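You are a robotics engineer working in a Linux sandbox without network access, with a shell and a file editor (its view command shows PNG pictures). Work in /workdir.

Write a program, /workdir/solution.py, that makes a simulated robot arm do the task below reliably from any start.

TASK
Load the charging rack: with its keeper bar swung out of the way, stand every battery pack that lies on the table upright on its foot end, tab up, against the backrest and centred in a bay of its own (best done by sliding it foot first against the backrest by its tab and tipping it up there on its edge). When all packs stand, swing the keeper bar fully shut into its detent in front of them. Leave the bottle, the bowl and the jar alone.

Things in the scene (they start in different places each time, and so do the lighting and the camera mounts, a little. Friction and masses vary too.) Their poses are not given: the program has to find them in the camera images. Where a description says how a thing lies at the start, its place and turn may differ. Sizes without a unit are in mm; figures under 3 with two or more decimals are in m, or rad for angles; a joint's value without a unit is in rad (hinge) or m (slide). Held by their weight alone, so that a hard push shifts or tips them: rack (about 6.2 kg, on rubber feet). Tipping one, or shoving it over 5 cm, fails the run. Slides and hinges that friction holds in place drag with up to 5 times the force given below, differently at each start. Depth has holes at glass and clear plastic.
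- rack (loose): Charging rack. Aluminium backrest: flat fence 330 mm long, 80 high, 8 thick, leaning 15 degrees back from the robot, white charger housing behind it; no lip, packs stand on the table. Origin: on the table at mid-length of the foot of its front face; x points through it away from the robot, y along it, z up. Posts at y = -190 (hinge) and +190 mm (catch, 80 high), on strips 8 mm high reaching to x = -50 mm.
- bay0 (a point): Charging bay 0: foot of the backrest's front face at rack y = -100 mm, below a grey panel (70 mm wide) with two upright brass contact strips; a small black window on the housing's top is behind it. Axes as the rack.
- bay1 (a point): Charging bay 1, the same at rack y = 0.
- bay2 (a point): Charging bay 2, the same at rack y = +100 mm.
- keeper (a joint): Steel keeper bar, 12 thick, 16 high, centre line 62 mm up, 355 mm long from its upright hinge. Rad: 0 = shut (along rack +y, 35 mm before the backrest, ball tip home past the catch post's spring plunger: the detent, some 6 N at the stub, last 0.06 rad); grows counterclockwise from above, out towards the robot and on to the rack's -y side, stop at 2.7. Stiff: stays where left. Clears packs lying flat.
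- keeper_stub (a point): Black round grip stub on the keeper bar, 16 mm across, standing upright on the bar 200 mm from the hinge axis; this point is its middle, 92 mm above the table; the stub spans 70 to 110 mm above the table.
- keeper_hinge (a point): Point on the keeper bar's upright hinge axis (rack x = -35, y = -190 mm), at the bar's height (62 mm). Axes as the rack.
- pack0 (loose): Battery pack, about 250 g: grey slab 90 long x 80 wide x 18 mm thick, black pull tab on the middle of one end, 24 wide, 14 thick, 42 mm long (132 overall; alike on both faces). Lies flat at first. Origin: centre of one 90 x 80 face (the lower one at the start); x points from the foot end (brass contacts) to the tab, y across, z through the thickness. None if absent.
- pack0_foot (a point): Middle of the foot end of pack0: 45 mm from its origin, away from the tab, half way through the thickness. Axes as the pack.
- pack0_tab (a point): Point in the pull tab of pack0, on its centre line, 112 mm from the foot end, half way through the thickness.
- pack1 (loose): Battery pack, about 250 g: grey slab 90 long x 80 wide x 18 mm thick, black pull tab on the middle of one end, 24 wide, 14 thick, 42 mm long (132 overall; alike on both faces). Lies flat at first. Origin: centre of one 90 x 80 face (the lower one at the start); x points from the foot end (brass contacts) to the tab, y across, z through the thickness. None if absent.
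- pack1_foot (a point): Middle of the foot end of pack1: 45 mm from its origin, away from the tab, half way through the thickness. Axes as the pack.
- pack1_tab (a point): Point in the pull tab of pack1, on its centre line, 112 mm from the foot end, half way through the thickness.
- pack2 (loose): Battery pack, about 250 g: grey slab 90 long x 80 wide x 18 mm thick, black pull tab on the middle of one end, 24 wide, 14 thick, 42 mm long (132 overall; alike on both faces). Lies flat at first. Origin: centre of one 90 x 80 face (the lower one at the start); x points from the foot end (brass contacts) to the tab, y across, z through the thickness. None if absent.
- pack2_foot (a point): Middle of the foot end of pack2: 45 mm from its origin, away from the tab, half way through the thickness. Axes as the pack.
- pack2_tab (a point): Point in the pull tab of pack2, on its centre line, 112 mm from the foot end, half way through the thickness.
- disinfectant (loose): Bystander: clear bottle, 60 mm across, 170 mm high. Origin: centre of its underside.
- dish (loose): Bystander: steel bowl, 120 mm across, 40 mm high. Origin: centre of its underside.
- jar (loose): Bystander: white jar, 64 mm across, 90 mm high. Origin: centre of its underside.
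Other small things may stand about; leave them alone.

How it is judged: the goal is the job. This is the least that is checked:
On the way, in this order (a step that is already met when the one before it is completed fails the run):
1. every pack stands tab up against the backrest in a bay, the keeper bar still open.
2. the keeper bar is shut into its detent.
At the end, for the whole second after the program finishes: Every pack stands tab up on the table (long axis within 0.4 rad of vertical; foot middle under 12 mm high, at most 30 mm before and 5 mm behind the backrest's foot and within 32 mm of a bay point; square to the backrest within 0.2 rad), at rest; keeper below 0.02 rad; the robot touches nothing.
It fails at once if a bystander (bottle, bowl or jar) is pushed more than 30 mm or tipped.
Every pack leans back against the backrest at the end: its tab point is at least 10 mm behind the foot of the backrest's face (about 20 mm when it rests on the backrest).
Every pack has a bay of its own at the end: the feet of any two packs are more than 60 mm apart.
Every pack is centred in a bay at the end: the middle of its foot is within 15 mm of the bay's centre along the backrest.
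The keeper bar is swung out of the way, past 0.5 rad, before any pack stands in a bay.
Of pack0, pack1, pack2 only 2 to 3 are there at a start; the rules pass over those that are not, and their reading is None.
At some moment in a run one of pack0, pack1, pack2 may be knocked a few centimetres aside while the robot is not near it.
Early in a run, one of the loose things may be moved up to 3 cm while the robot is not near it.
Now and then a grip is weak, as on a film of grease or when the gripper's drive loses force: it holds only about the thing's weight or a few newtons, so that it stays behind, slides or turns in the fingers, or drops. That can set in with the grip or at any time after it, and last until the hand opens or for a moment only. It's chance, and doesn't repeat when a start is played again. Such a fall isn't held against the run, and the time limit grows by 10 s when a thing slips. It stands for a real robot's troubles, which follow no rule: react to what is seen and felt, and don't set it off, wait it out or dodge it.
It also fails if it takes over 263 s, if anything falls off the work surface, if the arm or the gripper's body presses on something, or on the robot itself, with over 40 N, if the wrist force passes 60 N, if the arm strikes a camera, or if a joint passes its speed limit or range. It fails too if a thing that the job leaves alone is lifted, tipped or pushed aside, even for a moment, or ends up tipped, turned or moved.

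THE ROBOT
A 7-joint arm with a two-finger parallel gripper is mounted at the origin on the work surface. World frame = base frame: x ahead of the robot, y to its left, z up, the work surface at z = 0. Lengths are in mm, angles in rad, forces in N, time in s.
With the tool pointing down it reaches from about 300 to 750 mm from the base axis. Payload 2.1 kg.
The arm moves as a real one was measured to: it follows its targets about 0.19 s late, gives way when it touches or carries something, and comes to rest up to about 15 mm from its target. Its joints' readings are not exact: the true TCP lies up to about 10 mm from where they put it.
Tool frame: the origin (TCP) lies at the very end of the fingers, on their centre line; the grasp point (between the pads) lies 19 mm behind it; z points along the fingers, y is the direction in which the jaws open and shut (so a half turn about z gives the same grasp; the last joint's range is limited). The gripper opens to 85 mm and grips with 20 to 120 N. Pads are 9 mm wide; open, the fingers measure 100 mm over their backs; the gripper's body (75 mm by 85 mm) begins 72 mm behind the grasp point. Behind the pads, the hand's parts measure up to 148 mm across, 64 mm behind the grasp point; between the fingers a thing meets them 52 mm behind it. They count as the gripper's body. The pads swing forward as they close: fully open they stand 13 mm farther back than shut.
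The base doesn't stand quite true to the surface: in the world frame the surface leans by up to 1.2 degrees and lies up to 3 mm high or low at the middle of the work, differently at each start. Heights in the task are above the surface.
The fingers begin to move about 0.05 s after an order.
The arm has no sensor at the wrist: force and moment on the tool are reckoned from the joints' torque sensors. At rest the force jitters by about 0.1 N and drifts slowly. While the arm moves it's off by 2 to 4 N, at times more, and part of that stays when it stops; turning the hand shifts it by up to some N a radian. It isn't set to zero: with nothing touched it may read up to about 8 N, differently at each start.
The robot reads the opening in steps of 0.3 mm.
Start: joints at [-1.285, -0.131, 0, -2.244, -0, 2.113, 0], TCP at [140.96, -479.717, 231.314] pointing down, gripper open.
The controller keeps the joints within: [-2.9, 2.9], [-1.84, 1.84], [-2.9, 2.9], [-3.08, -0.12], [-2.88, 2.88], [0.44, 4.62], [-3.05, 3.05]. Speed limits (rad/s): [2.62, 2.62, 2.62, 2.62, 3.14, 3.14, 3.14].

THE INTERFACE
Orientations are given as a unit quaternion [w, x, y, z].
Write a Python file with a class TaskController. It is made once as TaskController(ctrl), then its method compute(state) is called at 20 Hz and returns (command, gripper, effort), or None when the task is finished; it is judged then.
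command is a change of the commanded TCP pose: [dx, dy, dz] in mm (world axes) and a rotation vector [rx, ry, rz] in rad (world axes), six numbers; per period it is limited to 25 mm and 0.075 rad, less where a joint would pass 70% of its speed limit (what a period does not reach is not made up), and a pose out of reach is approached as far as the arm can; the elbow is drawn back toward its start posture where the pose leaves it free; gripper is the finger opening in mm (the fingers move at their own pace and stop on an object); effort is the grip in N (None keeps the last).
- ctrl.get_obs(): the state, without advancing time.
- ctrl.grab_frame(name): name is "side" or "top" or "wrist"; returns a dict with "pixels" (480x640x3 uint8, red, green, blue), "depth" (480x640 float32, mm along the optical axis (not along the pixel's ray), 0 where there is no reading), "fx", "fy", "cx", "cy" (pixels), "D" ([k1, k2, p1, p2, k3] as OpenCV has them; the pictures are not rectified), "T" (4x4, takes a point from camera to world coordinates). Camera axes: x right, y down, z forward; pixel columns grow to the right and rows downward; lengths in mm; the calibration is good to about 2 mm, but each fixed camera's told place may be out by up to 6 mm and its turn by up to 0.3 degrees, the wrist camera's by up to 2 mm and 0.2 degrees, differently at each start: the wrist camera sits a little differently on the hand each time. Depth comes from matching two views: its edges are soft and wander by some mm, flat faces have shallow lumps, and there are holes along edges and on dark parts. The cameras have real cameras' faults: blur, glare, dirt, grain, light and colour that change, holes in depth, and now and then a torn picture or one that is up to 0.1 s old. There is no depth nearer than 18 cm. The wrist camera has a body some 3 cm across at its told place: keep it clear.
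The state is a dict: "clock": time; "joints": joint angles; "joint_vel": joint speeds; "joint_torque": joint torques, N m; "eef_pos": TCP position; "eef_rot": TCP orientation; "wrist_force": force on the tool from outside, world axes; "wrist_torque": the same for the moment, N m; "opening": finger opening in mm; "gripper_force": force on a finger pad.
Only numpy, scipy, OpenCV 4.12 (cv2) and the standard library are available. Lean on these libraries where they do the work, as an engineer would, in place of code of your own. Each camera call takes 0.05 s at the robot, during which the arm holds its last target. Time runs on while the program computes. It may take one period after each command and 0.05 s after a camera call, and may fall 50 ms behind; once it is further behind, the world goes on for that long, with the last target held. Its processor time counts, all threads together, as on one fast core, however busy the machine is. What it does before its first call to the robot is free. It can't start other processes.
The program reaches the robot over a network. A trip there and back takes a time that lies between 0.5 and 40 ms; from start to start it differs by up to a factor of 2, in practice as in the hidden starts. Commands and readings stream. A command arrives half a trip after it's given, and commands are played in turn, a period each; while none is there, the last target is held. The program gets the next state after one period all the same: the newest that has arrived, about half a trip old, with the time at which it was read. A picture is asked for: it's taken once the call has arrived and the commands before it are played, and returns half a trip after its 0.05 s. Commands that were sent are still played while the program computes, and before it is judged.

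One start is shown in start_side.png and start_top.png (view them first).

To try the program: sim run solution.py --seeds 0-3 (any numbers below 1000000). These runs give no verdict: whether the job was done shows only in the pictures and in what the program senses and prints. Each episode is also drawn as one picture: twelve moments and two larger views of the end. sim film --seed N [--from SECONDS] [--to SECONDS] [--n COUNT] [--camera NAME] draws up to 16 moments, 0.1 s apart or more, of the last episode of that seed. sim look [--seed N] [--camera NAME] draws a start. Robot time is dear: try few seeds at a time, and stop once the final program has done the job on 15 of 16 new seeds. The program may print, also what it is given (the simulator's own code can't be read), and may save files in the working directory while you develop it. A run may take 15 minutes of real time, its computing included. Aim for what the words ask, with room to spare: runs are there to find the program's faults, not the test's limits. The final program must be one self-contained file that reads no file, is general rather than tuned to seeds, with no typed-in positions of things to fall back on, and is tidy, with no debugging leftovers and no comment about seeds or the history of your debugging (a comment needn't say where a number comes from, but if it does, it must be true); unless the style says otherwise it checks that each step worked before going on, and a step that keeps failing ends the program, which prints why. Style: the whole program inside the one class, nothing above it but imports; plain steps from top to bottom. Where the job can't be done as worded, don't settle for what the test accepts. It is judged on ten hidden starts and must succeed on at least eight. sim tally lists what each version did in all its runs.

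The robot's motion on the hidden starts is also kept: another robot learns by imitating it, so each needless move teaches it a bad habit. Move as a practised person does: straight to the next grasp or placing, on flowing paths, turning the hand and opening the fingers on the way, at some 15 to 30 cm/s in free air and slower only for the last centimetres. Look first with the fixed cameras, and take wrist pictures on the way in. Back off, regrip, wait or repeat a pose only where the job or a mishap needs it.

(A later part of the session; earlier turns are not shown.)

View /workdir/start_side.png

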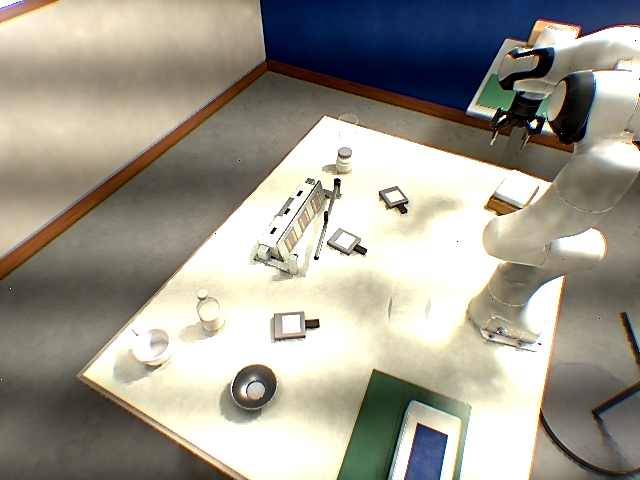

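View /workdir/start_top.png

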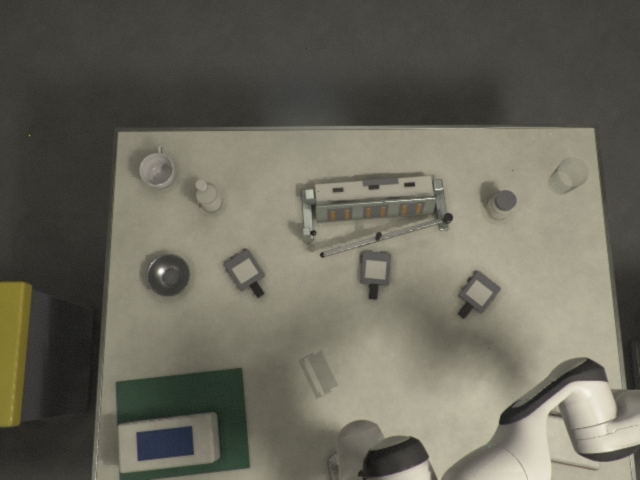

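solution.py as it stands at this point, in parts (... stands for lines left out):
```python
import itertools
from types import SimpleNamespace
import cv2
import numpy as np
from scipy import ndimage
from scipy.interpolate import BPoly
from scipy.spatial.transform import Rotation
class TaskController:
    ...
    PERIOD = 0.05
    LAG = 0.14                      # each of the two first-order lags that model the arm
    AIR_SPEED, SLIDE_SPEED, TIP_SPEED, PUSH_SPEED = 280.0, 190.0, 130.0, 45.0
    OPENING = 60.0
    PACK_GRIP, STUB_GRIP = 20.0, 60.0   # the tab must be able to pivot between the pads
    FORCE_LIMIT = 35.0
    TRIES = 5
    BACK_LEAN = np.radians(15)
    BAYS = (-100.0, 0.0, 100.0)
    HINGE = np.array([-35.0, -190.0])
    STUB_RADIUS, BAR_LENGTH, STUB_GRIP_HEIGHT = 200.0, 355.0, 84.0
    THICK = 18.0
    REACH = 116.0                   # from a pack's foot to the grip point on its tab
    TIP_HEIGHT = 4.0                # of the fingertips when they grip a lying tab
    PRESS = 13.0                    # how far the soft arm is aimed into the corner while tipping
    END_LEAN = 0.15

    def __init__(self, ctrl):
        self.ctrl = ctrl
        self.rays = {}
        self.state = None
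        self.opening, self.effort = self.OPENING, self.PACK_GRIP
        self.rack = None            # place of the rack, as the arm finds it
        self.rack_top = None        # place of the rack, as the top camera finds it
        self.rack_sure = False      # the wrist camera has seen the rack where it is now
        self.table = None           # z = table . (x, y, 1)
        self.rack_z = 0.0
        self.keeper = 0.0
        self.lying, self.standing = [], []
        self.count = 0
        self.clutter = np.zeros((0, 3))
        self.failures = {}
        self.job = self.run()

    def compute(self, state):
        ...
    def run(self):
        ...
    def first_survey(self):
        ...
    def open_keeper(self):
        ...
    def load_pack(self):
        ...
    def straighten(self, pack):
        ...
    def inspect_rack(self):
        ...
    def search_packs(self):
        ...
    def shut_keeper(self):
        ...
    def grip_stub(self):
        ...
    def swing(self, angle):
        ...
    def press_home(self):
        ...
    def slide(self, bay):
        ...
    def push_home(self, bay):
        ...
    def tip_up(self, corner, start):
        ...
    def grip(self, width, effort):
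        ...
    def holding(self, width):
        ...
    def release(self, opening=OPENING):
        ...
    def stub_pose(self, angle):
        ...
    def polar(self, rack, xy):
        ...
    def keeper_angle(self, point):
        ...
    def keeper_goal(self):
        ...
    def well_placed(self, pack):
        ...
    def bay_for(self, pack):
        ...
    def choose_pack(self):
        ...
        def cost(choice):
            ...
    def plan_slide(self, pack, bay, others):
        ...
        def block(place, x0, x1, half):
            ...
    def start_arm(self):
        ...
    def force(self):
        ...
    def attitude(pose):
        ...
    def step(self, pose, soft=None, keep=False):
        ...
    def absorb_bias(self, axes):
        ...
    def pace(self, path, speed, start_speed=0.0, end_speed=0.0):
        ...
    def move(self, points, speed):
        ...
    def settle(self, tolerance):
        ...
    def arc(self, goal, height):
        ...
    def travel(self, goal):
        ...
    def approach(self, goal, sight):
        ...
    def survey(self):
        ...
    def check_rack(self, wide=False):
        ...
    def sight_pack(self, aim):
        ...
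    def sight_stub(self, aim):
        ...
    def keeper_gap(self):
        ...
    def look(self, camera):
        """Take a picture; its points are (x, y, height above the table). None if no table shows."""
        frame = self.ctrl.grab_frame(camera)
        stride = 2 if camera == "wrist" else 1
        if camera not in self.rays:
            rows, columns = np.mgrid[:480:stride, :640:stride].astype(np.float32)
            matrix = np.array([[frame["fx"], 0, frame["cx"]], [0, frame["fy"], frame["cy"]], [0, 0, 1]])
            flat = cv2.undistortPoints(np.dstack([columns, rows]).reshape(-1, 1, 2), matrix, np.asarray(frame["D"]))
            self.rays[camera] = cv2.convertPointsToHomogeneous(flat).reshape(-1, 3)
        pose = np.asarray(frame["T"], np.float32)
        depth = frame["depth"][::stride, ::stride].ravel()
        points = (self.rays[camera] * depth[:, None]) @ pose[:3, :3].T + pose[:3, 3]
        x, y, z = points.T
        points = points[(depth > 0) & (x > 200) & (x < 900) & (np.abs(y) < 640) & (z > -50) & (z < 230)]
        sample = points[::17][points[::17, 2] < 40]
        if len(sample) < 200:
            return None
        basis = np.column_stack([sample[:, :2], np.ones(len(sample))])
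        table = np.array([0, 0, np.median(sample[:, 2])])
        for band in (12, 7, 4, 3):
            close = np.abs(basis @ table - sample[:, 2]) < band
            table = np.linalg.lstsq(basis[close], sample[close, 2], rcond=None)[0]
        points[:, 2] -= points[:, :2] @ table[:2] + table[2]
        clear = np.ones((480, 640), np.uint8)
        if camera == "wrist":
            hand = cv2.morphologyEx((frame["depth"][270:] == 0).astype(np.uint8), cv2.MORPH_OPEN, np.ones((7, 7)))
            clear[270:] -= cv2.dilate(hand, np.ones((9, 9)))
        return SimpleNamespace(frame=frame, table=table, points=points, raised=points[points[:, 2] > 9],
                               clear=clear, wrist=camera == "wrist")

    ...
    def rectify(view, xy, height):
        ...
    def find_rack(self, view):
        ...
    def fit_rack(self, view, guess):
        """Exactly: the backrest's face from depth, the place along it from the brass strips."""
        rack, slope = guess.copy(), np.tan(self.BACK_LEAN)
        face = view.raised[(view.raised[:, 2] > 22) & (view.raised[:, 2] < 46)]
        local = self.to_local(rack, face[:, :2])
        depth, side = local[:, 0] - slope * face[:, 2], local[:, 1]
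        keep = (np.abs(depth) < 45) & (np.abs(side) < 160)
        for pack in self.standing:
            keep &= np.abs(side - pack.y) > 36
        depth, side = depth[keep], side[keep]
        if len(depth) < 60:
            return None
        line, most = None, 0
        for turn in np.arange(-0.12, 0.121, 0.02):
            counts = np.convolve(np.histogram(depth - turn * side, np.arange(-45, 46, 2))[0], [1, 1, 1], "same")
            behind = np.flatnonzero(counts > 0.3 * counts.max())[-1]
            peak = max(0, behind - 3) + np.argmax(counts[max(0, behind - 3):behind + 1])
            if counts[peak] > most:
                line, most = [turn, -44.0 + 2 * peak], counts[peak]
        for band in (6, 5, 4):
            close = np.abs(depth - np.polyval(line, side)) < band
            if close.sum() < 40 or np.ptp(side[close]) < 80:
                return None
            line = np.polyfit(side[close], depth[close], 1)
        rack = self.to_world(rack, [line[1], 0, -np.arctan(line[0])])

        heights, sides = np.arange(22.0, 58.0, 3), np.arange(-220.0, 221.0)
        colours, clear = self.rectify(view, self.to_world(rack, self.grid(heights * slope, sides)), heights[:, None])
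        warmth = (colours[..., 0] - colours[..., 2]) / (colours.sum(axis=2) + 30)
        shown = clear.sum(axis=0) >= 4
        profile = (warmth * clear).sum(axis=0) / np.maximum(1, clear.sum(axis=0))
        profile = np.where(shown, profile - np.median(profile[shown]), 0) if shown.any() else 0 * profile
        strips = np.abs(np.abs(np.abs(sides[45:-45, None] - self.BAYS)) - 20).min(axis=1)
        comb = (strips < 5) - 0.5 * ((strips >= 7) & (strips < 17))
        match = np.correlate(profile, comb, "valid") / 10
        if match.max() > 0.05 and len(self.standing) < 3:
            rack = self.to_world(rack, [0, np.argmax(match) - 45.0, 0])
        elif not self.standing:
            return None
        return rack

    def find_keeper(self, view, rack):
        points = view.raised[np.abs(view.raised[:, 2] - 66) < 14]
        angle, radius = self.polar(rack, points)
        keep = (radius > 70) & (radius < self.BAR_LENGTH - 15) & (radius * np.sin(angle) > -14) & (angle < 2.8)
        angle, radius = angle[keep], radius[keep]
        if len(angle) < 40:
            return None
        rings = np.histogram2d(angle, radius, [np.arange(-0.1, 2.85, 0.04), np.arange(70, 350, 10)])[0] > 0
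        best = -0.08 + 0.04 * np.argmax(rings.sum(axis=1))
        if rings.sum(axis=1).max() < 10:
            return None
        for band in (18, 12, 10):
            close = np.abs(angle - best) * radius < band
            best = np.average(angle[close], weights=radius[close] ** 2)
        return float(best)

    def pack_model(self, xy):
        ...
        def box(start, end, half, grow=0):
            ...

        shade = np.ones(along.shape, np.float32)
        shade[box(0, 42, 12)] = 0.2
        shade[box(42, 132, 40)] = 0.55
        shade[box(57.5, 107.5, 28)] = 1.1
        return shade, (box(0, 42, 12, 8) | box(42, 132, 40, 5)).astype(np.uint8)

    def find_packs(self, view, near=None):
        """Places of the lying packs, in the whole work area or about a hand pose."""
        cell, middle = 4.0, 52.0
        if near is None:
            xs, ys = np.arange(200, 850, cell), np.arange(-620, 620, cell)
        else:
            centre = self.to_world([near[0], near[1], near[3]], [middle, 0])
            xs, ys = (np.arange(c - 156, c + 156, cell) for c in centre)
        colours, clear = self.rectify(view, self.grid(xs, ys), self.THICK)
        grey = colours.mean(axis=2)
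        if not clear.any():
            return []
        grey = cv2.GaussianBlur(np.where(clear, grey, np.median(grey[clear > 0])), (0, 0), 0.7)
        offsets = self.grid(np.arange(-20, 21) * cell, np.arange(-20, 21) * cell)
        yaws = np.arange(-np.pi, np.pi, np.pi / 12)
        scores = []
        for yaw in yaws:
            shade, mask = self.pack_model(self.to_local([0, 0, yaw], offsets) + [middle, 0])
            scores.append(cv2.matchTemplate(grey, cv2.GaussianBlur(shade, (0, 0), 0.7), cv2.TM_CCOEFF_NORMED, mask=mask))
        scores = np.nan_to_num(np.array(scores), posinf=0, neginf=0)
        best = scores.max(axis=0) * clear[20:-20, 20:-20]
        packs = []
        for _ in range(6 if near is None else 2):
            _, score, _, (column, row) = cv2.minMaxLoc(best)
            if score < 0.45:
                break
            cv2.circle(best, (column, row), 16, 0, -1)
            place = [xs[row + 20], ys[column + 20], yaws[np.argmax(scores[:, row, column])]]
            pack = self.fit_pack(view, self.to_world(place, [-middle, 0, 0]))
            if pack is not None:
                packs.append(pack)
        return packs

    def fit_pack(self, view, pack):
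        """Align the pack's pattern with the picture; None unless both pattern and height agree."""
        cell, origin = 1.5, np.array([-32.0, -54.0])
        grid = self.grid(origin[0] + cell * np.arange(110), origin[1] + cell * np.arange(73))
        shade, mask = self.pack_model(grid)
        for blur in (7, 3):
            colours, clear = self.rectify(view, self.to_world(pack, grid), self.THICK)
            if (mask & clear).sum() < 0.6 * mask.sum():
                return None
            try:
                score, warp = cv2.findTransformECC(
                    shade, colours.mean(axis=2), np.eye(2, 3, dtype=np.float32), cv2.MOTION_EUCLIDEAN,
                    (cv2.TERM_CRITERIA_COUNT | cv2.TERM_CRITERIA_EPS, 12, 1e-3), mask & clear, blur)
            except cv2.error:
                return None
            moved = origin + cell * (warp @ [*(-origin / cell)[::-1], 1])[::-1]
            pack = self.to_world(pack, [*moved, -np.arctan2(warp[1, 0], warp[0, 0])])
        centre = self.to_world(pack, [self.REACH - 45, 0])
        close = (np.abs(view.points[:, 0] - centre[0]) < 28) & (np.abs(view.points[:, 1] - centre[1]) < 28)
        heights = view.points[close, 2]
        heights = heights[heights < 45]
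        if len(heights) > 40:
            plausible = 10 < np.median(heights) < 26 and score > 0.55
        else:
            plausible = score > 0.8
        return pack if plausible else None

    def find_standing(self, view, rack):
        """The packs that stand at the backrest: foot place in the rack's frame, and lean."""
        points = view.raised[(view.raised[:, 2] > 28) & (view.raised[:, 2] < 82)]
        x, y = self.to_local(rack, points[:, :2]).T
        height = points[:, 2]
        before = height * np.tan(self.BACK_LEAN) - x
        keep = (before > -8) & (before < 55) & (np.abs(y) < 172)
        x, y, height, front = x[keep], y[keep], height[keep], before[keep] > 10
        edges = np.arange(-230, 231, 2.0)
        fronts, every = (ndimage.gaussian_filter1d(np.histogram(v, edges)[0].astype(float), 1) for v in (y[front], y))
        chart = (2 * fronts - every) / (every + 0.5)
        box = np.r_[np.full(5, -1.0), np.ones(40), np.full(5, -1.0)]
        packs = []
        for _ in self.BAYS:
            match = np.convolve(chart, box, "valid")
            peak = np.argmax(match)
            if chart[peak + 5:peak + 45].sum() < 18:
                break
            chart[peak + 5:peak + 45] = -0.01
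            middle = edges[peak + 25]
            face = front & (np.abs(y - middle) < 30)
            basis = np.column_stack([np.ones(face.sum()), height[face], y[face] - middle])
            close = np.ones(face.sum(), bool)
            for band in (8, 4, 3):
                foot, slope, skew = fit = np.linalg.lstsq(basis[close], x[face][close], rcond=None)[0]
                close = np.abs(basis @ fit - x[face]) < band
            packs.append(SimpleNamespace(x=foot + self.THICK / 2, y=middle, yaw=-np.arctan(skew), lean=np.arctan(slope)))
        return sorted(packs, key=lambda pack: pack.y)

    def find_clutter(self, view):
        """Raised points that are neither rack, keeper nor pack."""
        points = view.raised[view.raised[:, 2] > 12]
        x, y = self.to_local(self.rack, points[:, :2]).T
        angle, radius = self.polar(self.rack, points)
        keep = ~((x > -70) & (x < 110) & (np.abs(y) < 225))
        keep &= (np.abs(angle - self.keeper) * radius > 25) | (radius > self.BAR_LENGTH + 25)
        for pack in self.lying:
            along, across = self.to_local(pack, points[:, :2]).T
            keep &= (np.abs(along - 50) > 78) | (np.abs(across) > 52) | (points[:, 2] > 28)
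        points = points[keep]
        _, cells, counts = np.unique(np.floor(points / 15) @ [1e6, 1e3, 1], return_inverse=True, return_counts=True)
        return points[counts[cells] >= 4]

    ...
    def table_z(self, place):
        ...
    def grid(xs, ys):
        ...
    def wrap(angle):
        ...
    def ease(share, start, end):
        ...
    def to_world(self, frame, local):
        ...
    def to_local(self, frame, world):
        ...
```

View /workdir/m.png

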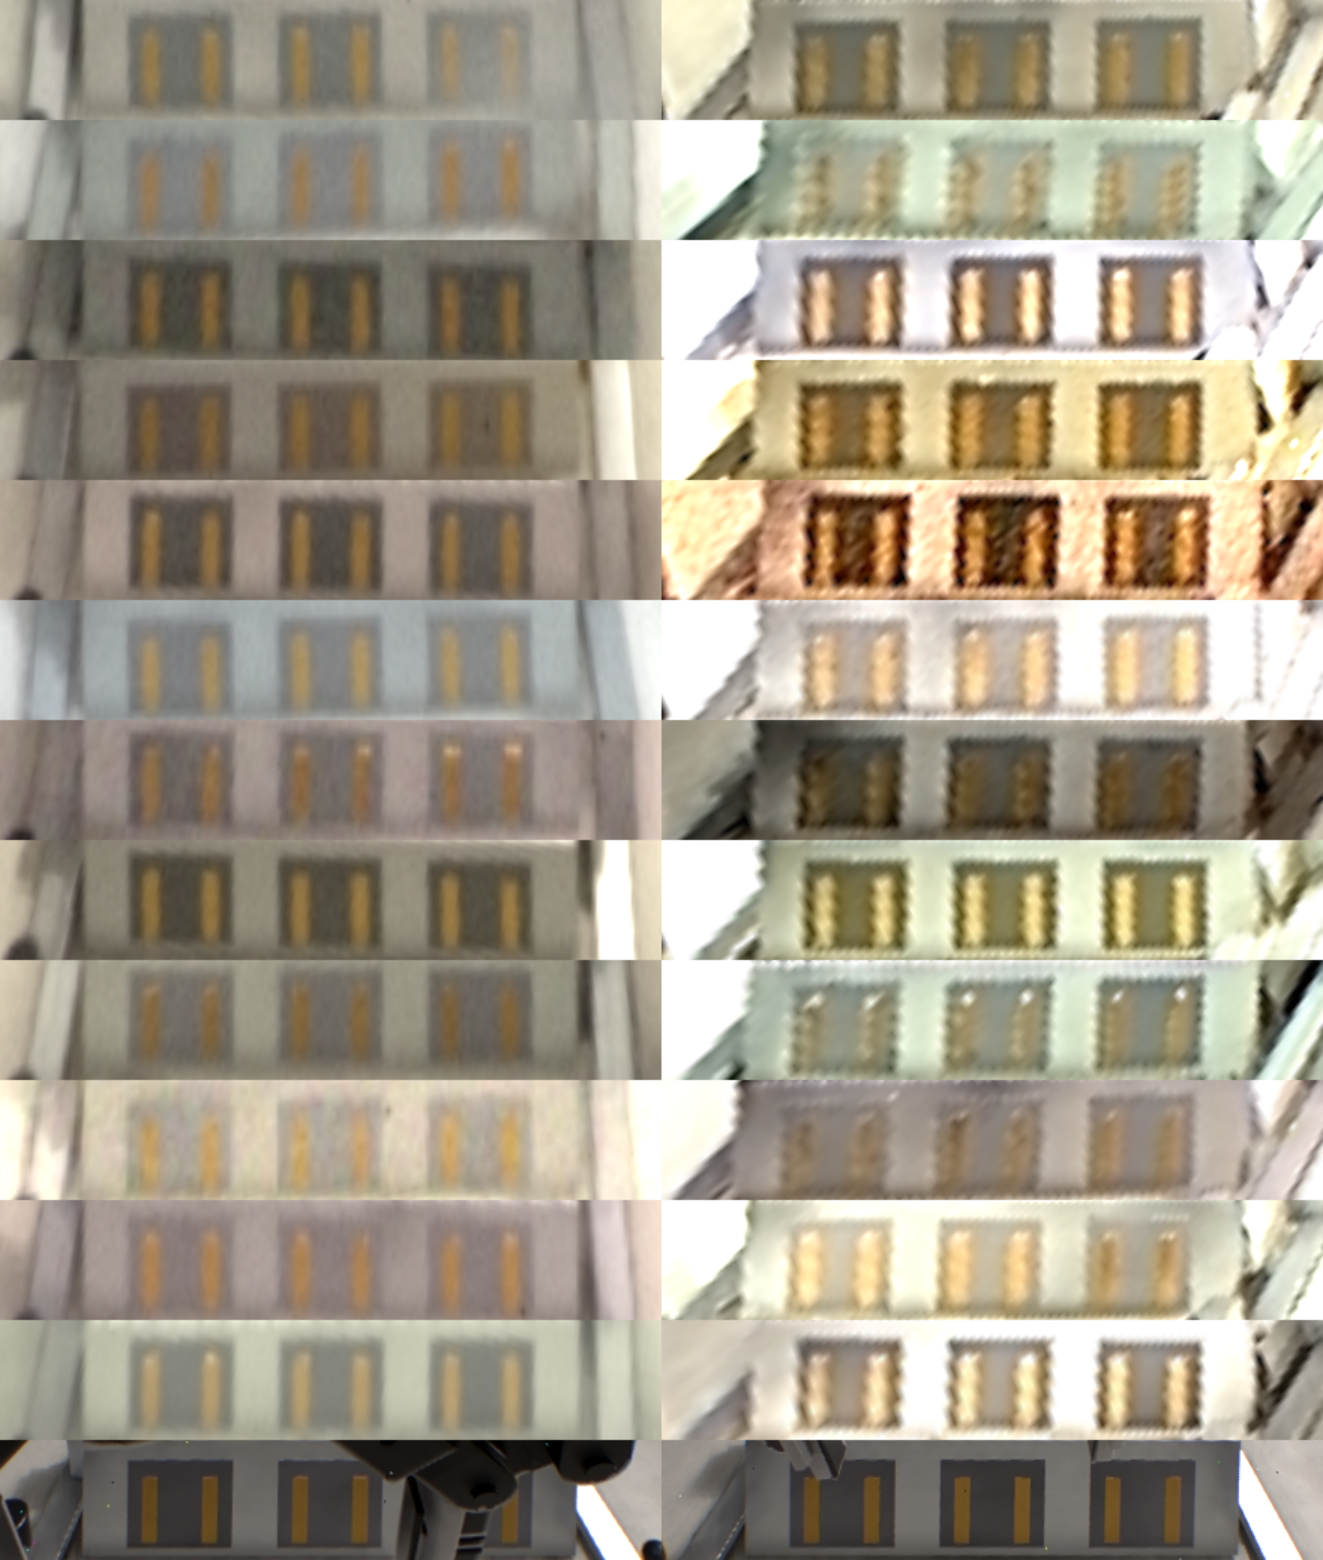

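```bash
cd /workdir; cat > ed.py <<'E'
def rep(a,b,f='/workdir/solution.py'):
    s=open(f).read(); assert s.count(a)==1,(s.count(a),a); open(f,'w').write(s.replace(a,b))
def between(a,b,new,f='/workdir/solution.py'):
    s=open(f).read(); assert s.count(a)==1,(s.count(a),a); i=s.index(a); j=s.index(b,i); open(f,'w').write(s[:i]+new+s[j:])
E
python3 - <<'E'
from ed import *
between("        shown = clear.sum(axis=0) >= 4","    def find_keeper",'''        profile = np.where(clear.sum(axis=0) >= 4, (warmth * clear).sum(axis=0) / np.maximum(1, clear.sum(axis=0)), np.nan)
        profile = np.convolve(profile, np.ones(7) / 7, "same")
        ridges = np.nan_to_num(profile - np.maximum(np.roll(profile, 11), np.roll(profile, -11))).clip(0, 0.4)
        shifts = np.arange(-45, 46)
        strips = ridges[220 + shifts[:, None] + [int(bay) + side for bay in self.BAYS for side in (-20, 20)]]
        score = np.sqrt(strips).sum(axis=1)
        if (strips[np.argmax(score)] > 0.035).sum() >= 2 and len(self.standing) < 3:
            return self.to_world(rack, [0, shifts[score > 0.9 * score.max()].mean(), 0])
        return rack if self.standing else None

''')
between("        offsets = self.grid(np.arange(-20, 21)","        packs = []\n        for _ in range(6",'''        spread = cv2.blur(grey ** 2, (29, 29)) - cv2.blur(grey, (29, 29)) ** 2
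        scores = np.array([cv2.matchTemplate(grey, pattern, cv2.TM_CCORR) for pattern in self.patterns])
        best = scores.max(axis=0) * (clear / (29 * np.sqrt(spread + 9)))[20:-20, 20:-20].astype(np.float32)
''')
rep("""        for _ in range(6 if near is None else 2):
            _, score, _, (column, row) = cv2.minMaxLoc(best)
            if score < 0.45:""","""        for _ in range(9 if near is None else 2):
            _, score, _, (column, row) = cv2.minMaxLoc(best)
            if score < 0.33:""")
rep("yaws[np.argmax(scores[:, row, column])]]","self.yaws[np.argmax(scores[:, row, column])]]")
rep("        cell, middle = 4.0, 52.0\n","        cell, middle = self.CELL, self.MIDDLE\n")
rep("    END_LEAN = 0.15\n","    END_LEAN = 0.15\n    CELL, MIDDLE = 4.0, 52.0        # search grid for packs; from the grip point to a pattern's middle\n")
rep("        self.job = self.run()\n","""        self.yaws = np.arange(-np.pi, np.pi, np.pi / 12)
        self.patterns = [self.pack_pattern(yaw) for yaw in self.yaws]
        self.job = self.run()
""")
rep("    def find_packs(self",'''    def pack_pattern(self, yaw):
        """The pack's brightness as a correlation kernel, with no mean and of unit length."""
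        offsets = np.arange(-20, 21) * self.CELL
        shade, mask = self.pack_model(self.to_local([0, 0, yaw], self.grid(offsets, offsets)) + [self.MIDDLE, 0])
        pattern = (shade - shade[mask > 0].mean()) * mask
        return pattern / np.linalg.norm(pattern)

    def find_packs(self''')
rep("            if pack is not None:\n                packs.append(pack)","""            if pack is not None and all(np.linalg.norm(pack[:2] - other[:2]) > 20 for other in packs):
                packs.append(pack)""")
between("        close = (np.abs(view.points[:, 0] - centre[0]) < 28)","    def find_standing",'''        close = (np.abs(view.points[:, 0] - centre[0]) < 60) & (np.abs(view.points[:, 1] - centre[1]) < 60)
        along, across = self.to_local(pack, view.points[close, :2]).T
        heights = view.points[close, 2][(np.abs(along - self.REACH + 45) < 40) & (np.abs(across) < 35)]
        print('   fit',pack,round(score,2),len(heights),np.mean(np.abs(heights - self.THICK) < 8).round(2))
        if len(heights) > 80:
            plausible = np.mean(np.abs(heights - self.THICK) < 8) > 0.55 and score > 0.55
        else:
            plausible = score > 0.85
        return pack if plausible and self.to_local(self.rack, centre)[0] < -20 else None

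''')
rep("""        depth = frame["depth"][::stride, ::stride].ravel()
""","""        depth = cv2.medianBlur(np.ascontiguousarray(frame["depth"][::stride, ::stride]), 3).ravel()
""")
rep("points = view.raised[view.raised[:, 2] > 12]","points = view.raised[view.raised[:, 2] > 15]")
rep("counts[cells] >= 4","counts[cells] >= 6")
E
OMP_NUM_THREADS=1 python3 t1.py | cut -c1-170
```

View /workdir/m.png

```text
   fit [440.99  252.135   0.003] 0.86 764 0.96
   fit [477.524  -4.39   -0.014] 0.83 807 0.79
   fit [465.391 234.167   2.052] 0.44 758 0.05
   fit [503.552   5.588  -2.503] 0.59 747 0.03
   fit [ 653.617 -202.086   -1.387] 0.51 686 0.0
   fit [570.617 -45.119   0.109] 0.57 721 0.15
   fit [ 630.016 -148.141    2.315] 0.47 810 0.05
   fit [546.416 253.931   1.571] 0.52 692 0.1
   fit [778.623  18.652   1.738] 0.48 556 0.03
0 [678.732  45.017  -0.137] 0.411 goal 1.85 [[440.99, 252.13, 0.0], [477.52, -4.39, -0.01]] (np.int64(0), 100.0) 0.28 0.011
   fit [432.741 256.699  -0.057] 0.86 571 1.0
   fit [470.771   3.537  -0.112] 0.81 395 0.91
   fit [ 634.438 -179.979   -1.13 ] 0.54 236 0.01
   fit [483.171   2.436   3.031] 0.43 440 0.0
   fit [822.258 497.024  -2.86 ] 0.48 679 0.01
   fit [725.138 310.4     1.526] 0.42 568 0.0
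   fit [537.411 259.605   1.572] 0.5 669 0.02
   fit [598.545 469.632  -1.052] 0.46 688 0.04
   side [677.     41.     -0.125] [674.62   44.322  -0.137] 0.4286035470252797 [[432.7, 256.7, -0.1], [470.8, 3.5, -0.1]]
   fit [428.003 -87.472  -0.226] 0.9 729 0.95
   fit [ 343.318 -294.251   -0.672] 0.9 753 1.0
   fit [757.092 -16.201   1.84 ] 0.57 543 0.08
   fit [ 516.144 -141.056    0.339] 0.58 682 0.05
   fit [609.96  156.348   2.827] 0.45 451 0.07
   fit [ 694.962 -143.144   -0.013] 0.54 490 0.09
   fit [508.689  88.936   1.91 ] 0.44 111 0.0
   fit [677.503 351.67   -2.975] 0.41 567 0.01
1 [660.598 -15.524   0.159] 0.316 goal 2.09 [[428.0, -87.47, -0.23], [343.32, -294.25, -0.67]] (np.int64(0), 0.0) 0.26 0.012
   fit [ 348.291 -301.333   -0.74 ] 0.8 293 0.99
   fit [431.037 -93.998  -0.283] 0.83 341 0.99
   fit [738.66  349.948  -1.429] 0.5 276 0.03
   fit [ 426.638 -370.827   -2.248] 0.58 205 0.16
   fit [ 532.116 -121.257   -1.8  ] 0.52 269 0.08
   fit [443.662 -96.791   2.896] 0.48 382 0.0
   fit [ 674.94  -260.353   -0.966] 0.52 222 0.05
   fit [669.798 394.84    2.943] 0.45 664 0.0
   fit [765.135 -52.343   1.83 ] 0.51 264 0.05
   side [665.    -31.      0.125] [664.297 -26.553   0.121] 0.34398805507075947 [[348.3, -301.3, -0.7], [431.0, -94.0, -0.3]]
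   fit [ 404.871 -210.849   -0.464] 0.86 715 0.97
   fit [415.899 374.998   0.326] 0.77 733 0.98
   fit [462.994  53.504  -0.423] 0.8 676 0.67
   fit [464.559 523.603   0.092] 0.66 683 0.48
   fit [432.556 380.089  -2.899] 0.42 741 0.01
   fit [559.603  15.404   1.307] 0.48 680 0.03
   fit [ 774.638 -107.369    1.771] 0.53 538 0.04
   fit [ 626.297 -257.621   -1.272] 0.55 719 0.07
   fit [ 700.181 -180.934   -3.082] 0.53 690 0.09
2 [678.848 -79.486  -0.134] 0.525 goal 2.1 [[404.87, -210.85, -0.46], [415.9, 375.0, 0.33], [462.99, 53.5, -0.42]] (np.int64(0), -100.0) 0.3 0.018
   fit [415.151 385.044   0.258] 0.86 696 1.0
   fit [ 408.208 -203.291   -0.504] 0.82 307 0.99
   fit [466.368  62.617  -0.486] 0.77 403 0.85
   fit [516.223 412.563  -1.288] 0.55 558 0.07
   fit [428.112 388.698  -2.89 ] 0.51 723 0.0
   fit [667.813 412.05    1.577] 0.46 752 0.0
   fit [ 500.439 -253.48    -2.051] 0.54 220 0.1
   fit [561.639  20.31    1.003] 0.51 421 0.01
   fit [ 646.396 -310.869   -1.171] 0.48 410 0.12
   side [677.    -79.     -0.125] [678.935 -65.134  -0.114] 0.5300184394945905 [[415.2, 385.0, 0.3], [408.2, -203.3, -0.5], [466.4, 62.6, -0.5]]
   fit [ 443.605 -363.712   -0.016] 0.79 732 0.99
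   fit [414.763 281.096   0.886] 0.79 733 1.0
   fit [ 684.299 -177.067    2.997] 0.6 728 0.05
   fit [499.484 452.176   1.73 ] 0.53 736 0.59
   fit [ 469.53  -378.874    2.196] 0.44 745 0.03
   fit [730.044 510.208   0.655] 0.6 809 0.34
   fit [618.196 183.317  -1.882] 0.52 671 0.0
   fit [654.539 204.143   2.982] 0.47 676 0.0
   fit [ 454.462 -106.75     0.698] 0.49 712 0.04
3 [698.6    22.358   0.033] 0.809 goal 2.65 [[443.61, -363.71, -0.02], [414.76, 281.1, 0.89]] (np.int64(0), -100.0) 0.29 0.012
   fit [410.589 290.501   0.818] 0.73 677 1.0
   fit [ 440.94  -356.429   -0.009] 0.81 272 0.94
   fit [ 688.698 -205.11    -1.025] 0.52 199 0.03
   fit [432.075  23.854   2.333] 0.5 513 0.0
   fit [ 545.266 -357.461   -1.598] 0.54 184 0.08
   fit [427.704 538.273  -0.307] 0.59 949 0.51
   fit [693.19  352.973   1.093] 0.44 559 0.0
   fit [378.36   21.126   2.557] 0.49 431 0.0
   fit [426.957 369.182   1.287] 0.5 787 0.05
   side [695.     23.      0.062] [695.966 -21.491   0.023] 0.6121959026797315 [[410.6, 290.5, 0.8], [440.9, -356.4, -0.0]]
   fit [476.069 200.949   0.337] 0.91 699 0.98
   fit [ 382.676 -302.398   -1.022] 0.88 737 1.0
   fit [441.132 -56.007  -0.35 ] 0.86 715 0.95
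   fit [746.439 -61.232   1.584] 0.57 518 0.07
   fit [490.982 205.461  -2.668] 0.47 724 0.0
   fit [675.54  -39.496   3.134] 0.52 524 0.08
   fit [ 436.814 -393.326   -2.566] 0.49 741 0.04
   fit [689.886  84.985   0.026] 0.5 507 0.07
   fit [766.267 375.284   3.081] 0.48 403 0.06
4 [653.62  -37.378  -0.141] 0.311 goal 2.65 [[476.07, 200.95, 0.34], [382.68, -302.4, -1.02], [441.13, -56.01, -0.35]] (np.int64(2), 0.0) 0.28 0.02
   fit [478.899 207.432   0.282] 0.84 558 0.99
   fit [ 391.426 -301.742   -1.025] 0.79 278 0.97
   fit [448.361 -51.242  -0.402] 0.79 385 0.99
   fit [ 618.946 -257.337   -1.172] 0.55 191 0.05
   fit [ 446.177 -390.496   -2.555] 0.55 222 0.07
   fit [760.812 -81.778   1.579] 0.5 221 0.07
   fit [701.132 409.717   3.109] 0.39 669 0.0
   fit [552.247  83.129   1.622] 0.44 439 0.11
   fit [ 462.239 -343.418   -1.011] 0.53 234 0.08
   side [659.    -43.     -0.125] [656.138 -48.083  -0.125] 0.2891761266313897 [[478.9, 207.4, 0.3], [391.4, -301.7, -1.0], [448.4, -51.2, -0.4]]
   fit [ 400.993 -298.323   -0.624] 0.88 730 1.0
   fit [362.033 378.874   0.31 ] 0.83 702 0.93
   fit [441.272  19.306  -0.473] 0.82 746 0.63
   fit [ 604.335 -146.623   -1.334] 0.44 683 0.0
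   fit [736.573  70.981   1.804] 0.54 519 0.03
   fit [493.674 459.949   1.539] 0.62 775 0.43
   fit [384.284 375.39   -3.121] 0.43 332 0.02
   fit [526.644 -39.873   0.12 ] 0.52 677 0.12
   fit [377.321 155.481   2.321] 0.54 714 0.0
5 [639.252  89.109  -0.057] 0.777 goal 2.65 [[400.99, -298.32, -0.62], [362.03, 378.87, 0.31], [441.27, 19.31, -0.47]] (np.int64(2), 0.0) 0.28 0.018
   fit [359.866 386.311   0.249] 0.74 568 1.0
   fit [ 406.09  -290.757   -0.698] 0.72 270 0.99
   fit [371.863 389.854  -2.853] 0.53 780 0.0
   fit [628.976 250.364   1.639] 0.29 672 0.09
   fit [ 615.136 -135.172   -1.065] 0.54 250 0.03
   fit [461.679 410.564  -1.314] 0.52 547 0.08
   fit [738.403  56.984   1.554] 0.47 246 0.06
   side [641.     83.     -0.062] [639.676  91.599  -0.052] 0.7761345499764604 [[359.9, 386.3, 0.2], [406.1, -290.8, -0.7]]
   fit [517.555 115.784   0.852] 0.89 727 0.97
   fit [ 469.456 -282.648   -0.381] 0.9 732 0.97
   fit [ 730.304 -280.819    0.799] 0.47 515 0.06
   fit [ 568.484 -319.095    1.234] 0.58 700 0.1
   fit [545.928 133.572  -0.382] 0.42 730 0.11
   fit [530.566 134.063  -2.082] 0.46 721 0.02
   fit [ 490.456 -305.534    1.801] 0.52 741 0.03
   fit [ 665.521 -277.35    -0.842] 0.48 676 0.01
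6 [693.347 -81.399  -0.02 ] 0.935 goal 2.43 [[517.56, 115.78, 0.85], [469.46, -282.65, -0.38]] (np.int64(1), -100.0) 0.25 0.011
   fit [516.487 125.742   0.802] 0.83 492 1.0
   fit [ 469.98  -269.61    -0.445] 0.8 253 1.0
   fit [ 565.073 -311.221   -1.885] 0.5 208 0.05
   fit [528.51  148.346  -1.972] 0.48 426 0.07
   fit [ 674.17  -307.503   -1.008] 0.51 204 0.05
   fit [274.655 135.02    1.38 ] 0.46 629 0.0
   fit [682.299 130.449  -3.055] 0.42 448 0.12
   fit [ 482.913 -269.684    3.015] 0.41 296 0.0
   fit [ 557.282 -264.457   -0.69 ] 0.52 144 0.21
   side [701.    -79.     -0.062] [696.489 -75.211  -0.046] 0.9548251586088038 [[516.5, 125.7, 0.8], [470.0, -269.6, -0.4]]
   fit [453.081  84.596   0.56 ] 0.84 737 0.99
   fit [371.849 182.582   0.438] 0.86 749 0.98
   fit [ 390.598 -183.786   -0.449] 0.84 746 0.97
   fit [ 491.317 -215.814    0.83 ] 0.58 732 0.04
   fit [ 663.543 -279.387    2.658] 0.57 759 0.05
   fit [373.255 191.962  -2.686] 0.4 729 0.0
   fit [459.506 433.763   0.865] 0.53 739 0.51
   fit [460.598 109.491  -1.575] 0.5 741 0.08
7 [700.7   -82.978  -0.096] 0.744 goal 1.85 [[453.08, 84.6, 0.56], [371.85, 182.58, 0.44], [390.6, -183.79, -0.45]] (np.int64(2), -100.0) 0.25 0.017
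   fit [369.922 194.327   0.449] 0.74 649 0.91
   fit [451.261  96.35    0.497] 0.79 490 0.98
   fit [ 391.28  -173.07    -0.494] 0.69 315 1.0
   fit [424.337 257.21    0.391] 0.57 589 0.06
   fit [ 674.137 -306.055   -1.125] 0.6 338 0.09
   fit [541.544 146.951  -1.015] 0.53 387 0.11
   fit [ 485.524 -220.059   -1.997] 0.54 243 0.07
   fit [738.341 572.285  -1.643] 0.46 662 0.01
   side [701.    -85.     -0.062] [701.589 -67.505  -0.079] 0.7583429766353004 [[369.9, 194.3, 0.4], [451.3, 96.3, 0.5], [391.3, -173.1, -0.5]]
   fit [364.447 224.748   0.22 ] 0.89 753 0.99
   fit [ 392.873 -216.795   -0.672] 0.85 732 1.0
   fit [673.158 210.256   0.028] 0.55 502 0.11
   fit [ 667.743 -159.362    2.195] 0.58 688 0.09
   fit [380.545 225.248   3.096] 0.5 780 0.0
   fit [472.205 236.986  -1.615] 0.59 739 0.01
   fit [764.342  36.899   1.788] 0.54 555 0.06
   fit [ 657.507 -153.199   -0.679] 0.46 640 0.02
   fit [614.796 218.449   3.054] 0.44 714 0.0
8 [666.549  41.222   0.086] 0.705 goal 2.25 [[364.45, 224.75, 0.22], [392.87, -216.79, -0.67]] (np.int64(1), -100.0) 0.27 0.012
   fit [359.702 225.674   0.161] 0.85 582 1.0
   fit [ 389.877 -219.743   -0.677] 0.74 309 0.99
   fit [415.35   43.243   2.348] 0.58 530 0.0
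   fit [ 669.818 -197.256   -1.056] 0.52 223 0.01
   fit [455.14  485.756  -0.907] 0.57 794 0.41
   fit [465.037 239.08   -1.518] 0.48 460 0.05
   fit [766.216  12.457   1.763] 0.54 276 0.05
   fit [532.965 -85.701   1.571] 0.5 461 0.02
   fit [529.974 -71.094  -1.302] 0.48 262 0.04
   side [671.     35.      0.062] [666.714  37.235   0.099] 0.7117318650540913 [[359.7, 225.7, 0.2], [389.9, -219.7, -0.7]]
   fit [534.91  -92.44    0.522] 0.82 396 0.96
   fit [381.706 295.356   0.255] 0.82 496 0.97
   fit [ 392.437 -196.02    -0.099] 0.86 420 0.91
   fit [ 716.048 -141.876    2.807] 0.55 533 0.1
   fit [529.971 437.311   1.127] 0.58 679 0.41
   fit [ 408.914 -202.095    2.919] 0.45 667 0.01
   fit [398.344 296.972  -2.996] 0.53 522 0.01
   fit [544.435 -79.663  -2.14 ] 0.51 308 0.13
   fit [ 718.294 -183.345   -1.159] 0.45 632 0.0
9 [717.86   58.397   0.089] 0.417 goal 2.11 [[534.91, -92.44, 0.52], [381.71, 295.36, 0.26], [392.44, -196.02, -0.1]] (np.int64(0), 0.0) 0.29 0.016
   fit [374.091 304.216   0.171] 0.84 648 1.0
   fit [ 388.956 -190.074   -0.161] 0.77 319 1.0
   fit [546.293 132.335   2.065] 0.55 540 0.0
   fit [530.283 -86.57    0.47 ] 0.78 345 1.0
   fit [ 718.352 -170.134   -1.069] 0.53 215 0.03
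   fit [385.994 306.134  -2.984] 0.48 671 0.0
   fit [ 493.155 -204.984   -1.669] 0.53 231 0.09
   fit [477.057 322.538  -1.35 ] 0.53 486 0.08
   side [719.     59.      0.062] [713.452  62.156   0.106] 0.42341728973316733 [[374.1, 304.2, 0.2], [389.0, -190.1, -0.2], [530.3, -86.6, 0.5]]
   fit [314.065 284.988   0.491] 0.84 747 0.99
   fit [ 413.199 -302.745   -0.142] 0.86 580 0.93
   fit [529.346   4.594   0.362] 0.78 718 0.65
   fit [ 433.517 -311.539    2.824] 0.44 751 0.01
   fit [691.274 158.117  -3.067] 0.49 635 0.01
   fit [558.153  -0.492   2.507] 0.5 724 0.03
   fit [ 698.137 -160.117   -0.21 ] 0.59 525 0.07
   fit [600.333 -13.546  -0.244] 0.61 741 0.16
   fit [334.91  293.735  -2.74 ] 0.46 772 0.03
10 [693.848 -25.863  -0.119] 0.268 goal 2.65 [[314.07, 284.99, 0.49], [413.2, -302.75, -0.14], [529.35, 4.59, 0.36]] (np.int64(1), -100.0) 0.29 0.017
   fit [309.145 299.647   0.406] 0.83 695 0.99
   fit [ 413.078 -285.943   -0.207] 0.78 282 0.97
   fit [526.645  19.996   0.305] 0.72 381 0.72
   fit [ 516.574 -304.987   -1.689] 0.57 207 0.05
   fit [737.413 353.91   -1.406] 0.55 248 0.04
   fit [ 657.68  -242.553   -1.117] 0.52 195 0.02
   fit [737.894 341.218   1.544] 0.52 565 0.01
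   fit [ 435.267 -284.484   -2.887] 0.46 284 0.01
   fit [331.483 310.315  -2.723] 0.47 682 0.02
   side [695.    -19.     -0.125] [691.052 -15.481  -0.103] 0.27061253914030137 [[309.1, 299.6, 0.4], [413.1, -285.9, -0.2], [526.6, 20.0, 0.3]]
   fit [488.169 281.906   0.191] 0.82 687 0.93
   fit [421.079 148.28   -0.061] 0.93 710 0.99
   fit [ 316.827 -346.67    -0.841] 0.8 406 0.96
   fit [ 706.43  -141.889    1.58 ] 0.56 173 0.19
   fit [ 333.257 -360.723    2.474] 0.47 170 0.13
   fit [657.169  51.049  -0.306] 0.53 473 0.18
   fit [520.464 266.593   2.362] 0.53 720 0.06
   fit [525.636 146.938   1.635] 0.54 691 0.1
   fit [ 772.998 -562.195    2.597] 0.46 174 0.01
11 [ 613.732 -116.054   -0.139] 0.925 goal 2.48 [[488.17, 281.91, 0.19], [421.08, 148.28, -0.06], [316.83, -346.67, -0.84]] (np.int64(2), -100.0) 0.27 0.018
   fit [502.49  281.776   0.212] 0.87 547 1.0
   fit [433.938 153.411  -0.12 ] 0.84 480 1.0
   fit [ 334.238 -344.859   -0.873] 0.61 257 0.93
   fit [604.52  304.121  -1.337] 0.6 447 0.05
   fit [ 444.695 -222.96    -1.298] 0.5 183 0.06
   fit [ 447.922 -241.596    1.685] 0.48 432 0.04
   fit [ 584.514 -344.354   -1.262] 0.51 194 0.02
   fit [456.571 150.831   3.043] 0.46 522 0.01
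   fit [705.592 413.504   2.702] 0.5 749 0.0
   side [ 629.    -121.      -0.125] [ 628.139 -108.295   -0.139] 0.9371474752300195 [[502.5, 281.8, 0.2], [433.9, 153.4, -0.1], [334.2, -344.9, -0.9]]
   fit [ 443.605 -363.712   -0.016] 0.79 732 0.99
   fit [414.763 281.096   0.886] 0.79 733 1.0
   fit [ 684.299 -177.067    2.997] 0.6 728 0.05
   fit [499.484 452.176   1.73 ] 0.53 736 0.59
   fit [ 469.53  -378.874    2.196] 0.44 745 0.03
   fit [730.044 510.208   0.655] 0.6 809 0.34
   fit [618.196 183.317  -1.882] 0.52 671 0.0
   fit [654.539 204.143   2.982] 0.47 676 0.0
   fit [ 454.462 -106.75     0.698] 0.49 712 0.04
[698.6    22.358   0.033] [520.671 -35.484  78.802  -0.729   0.   ]
   fit [ 444.246 -372.893    0.042] 0.77 1733 1.0
   fit [ 549.101 -363.984    1.675] 0.58 1164 0.07
a [ 444.246 -372.893    3.439    0.042    0.   ] 0.017 0.056 None None
b None 0.007 0.024 [701.497  24.454   0.05 ] [522.172 -34.996  86.781  -0.709   0.   ]
c None 0.007 0.024 [703.47   23.518   0.05 ] [528.178 -34.445  86.527  -0.728   0.   ]
   fit [ 444.826 -370.286    0.048] 0.76 2666 1.0
d [ 444.826 -370.286    3.405    0.048    0.   ] 0.007 0.036 None None
   fit [ 464.262 -357.179   -2.086] 0.53 5118 0.02
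e None 0.005 0.04 None None
```

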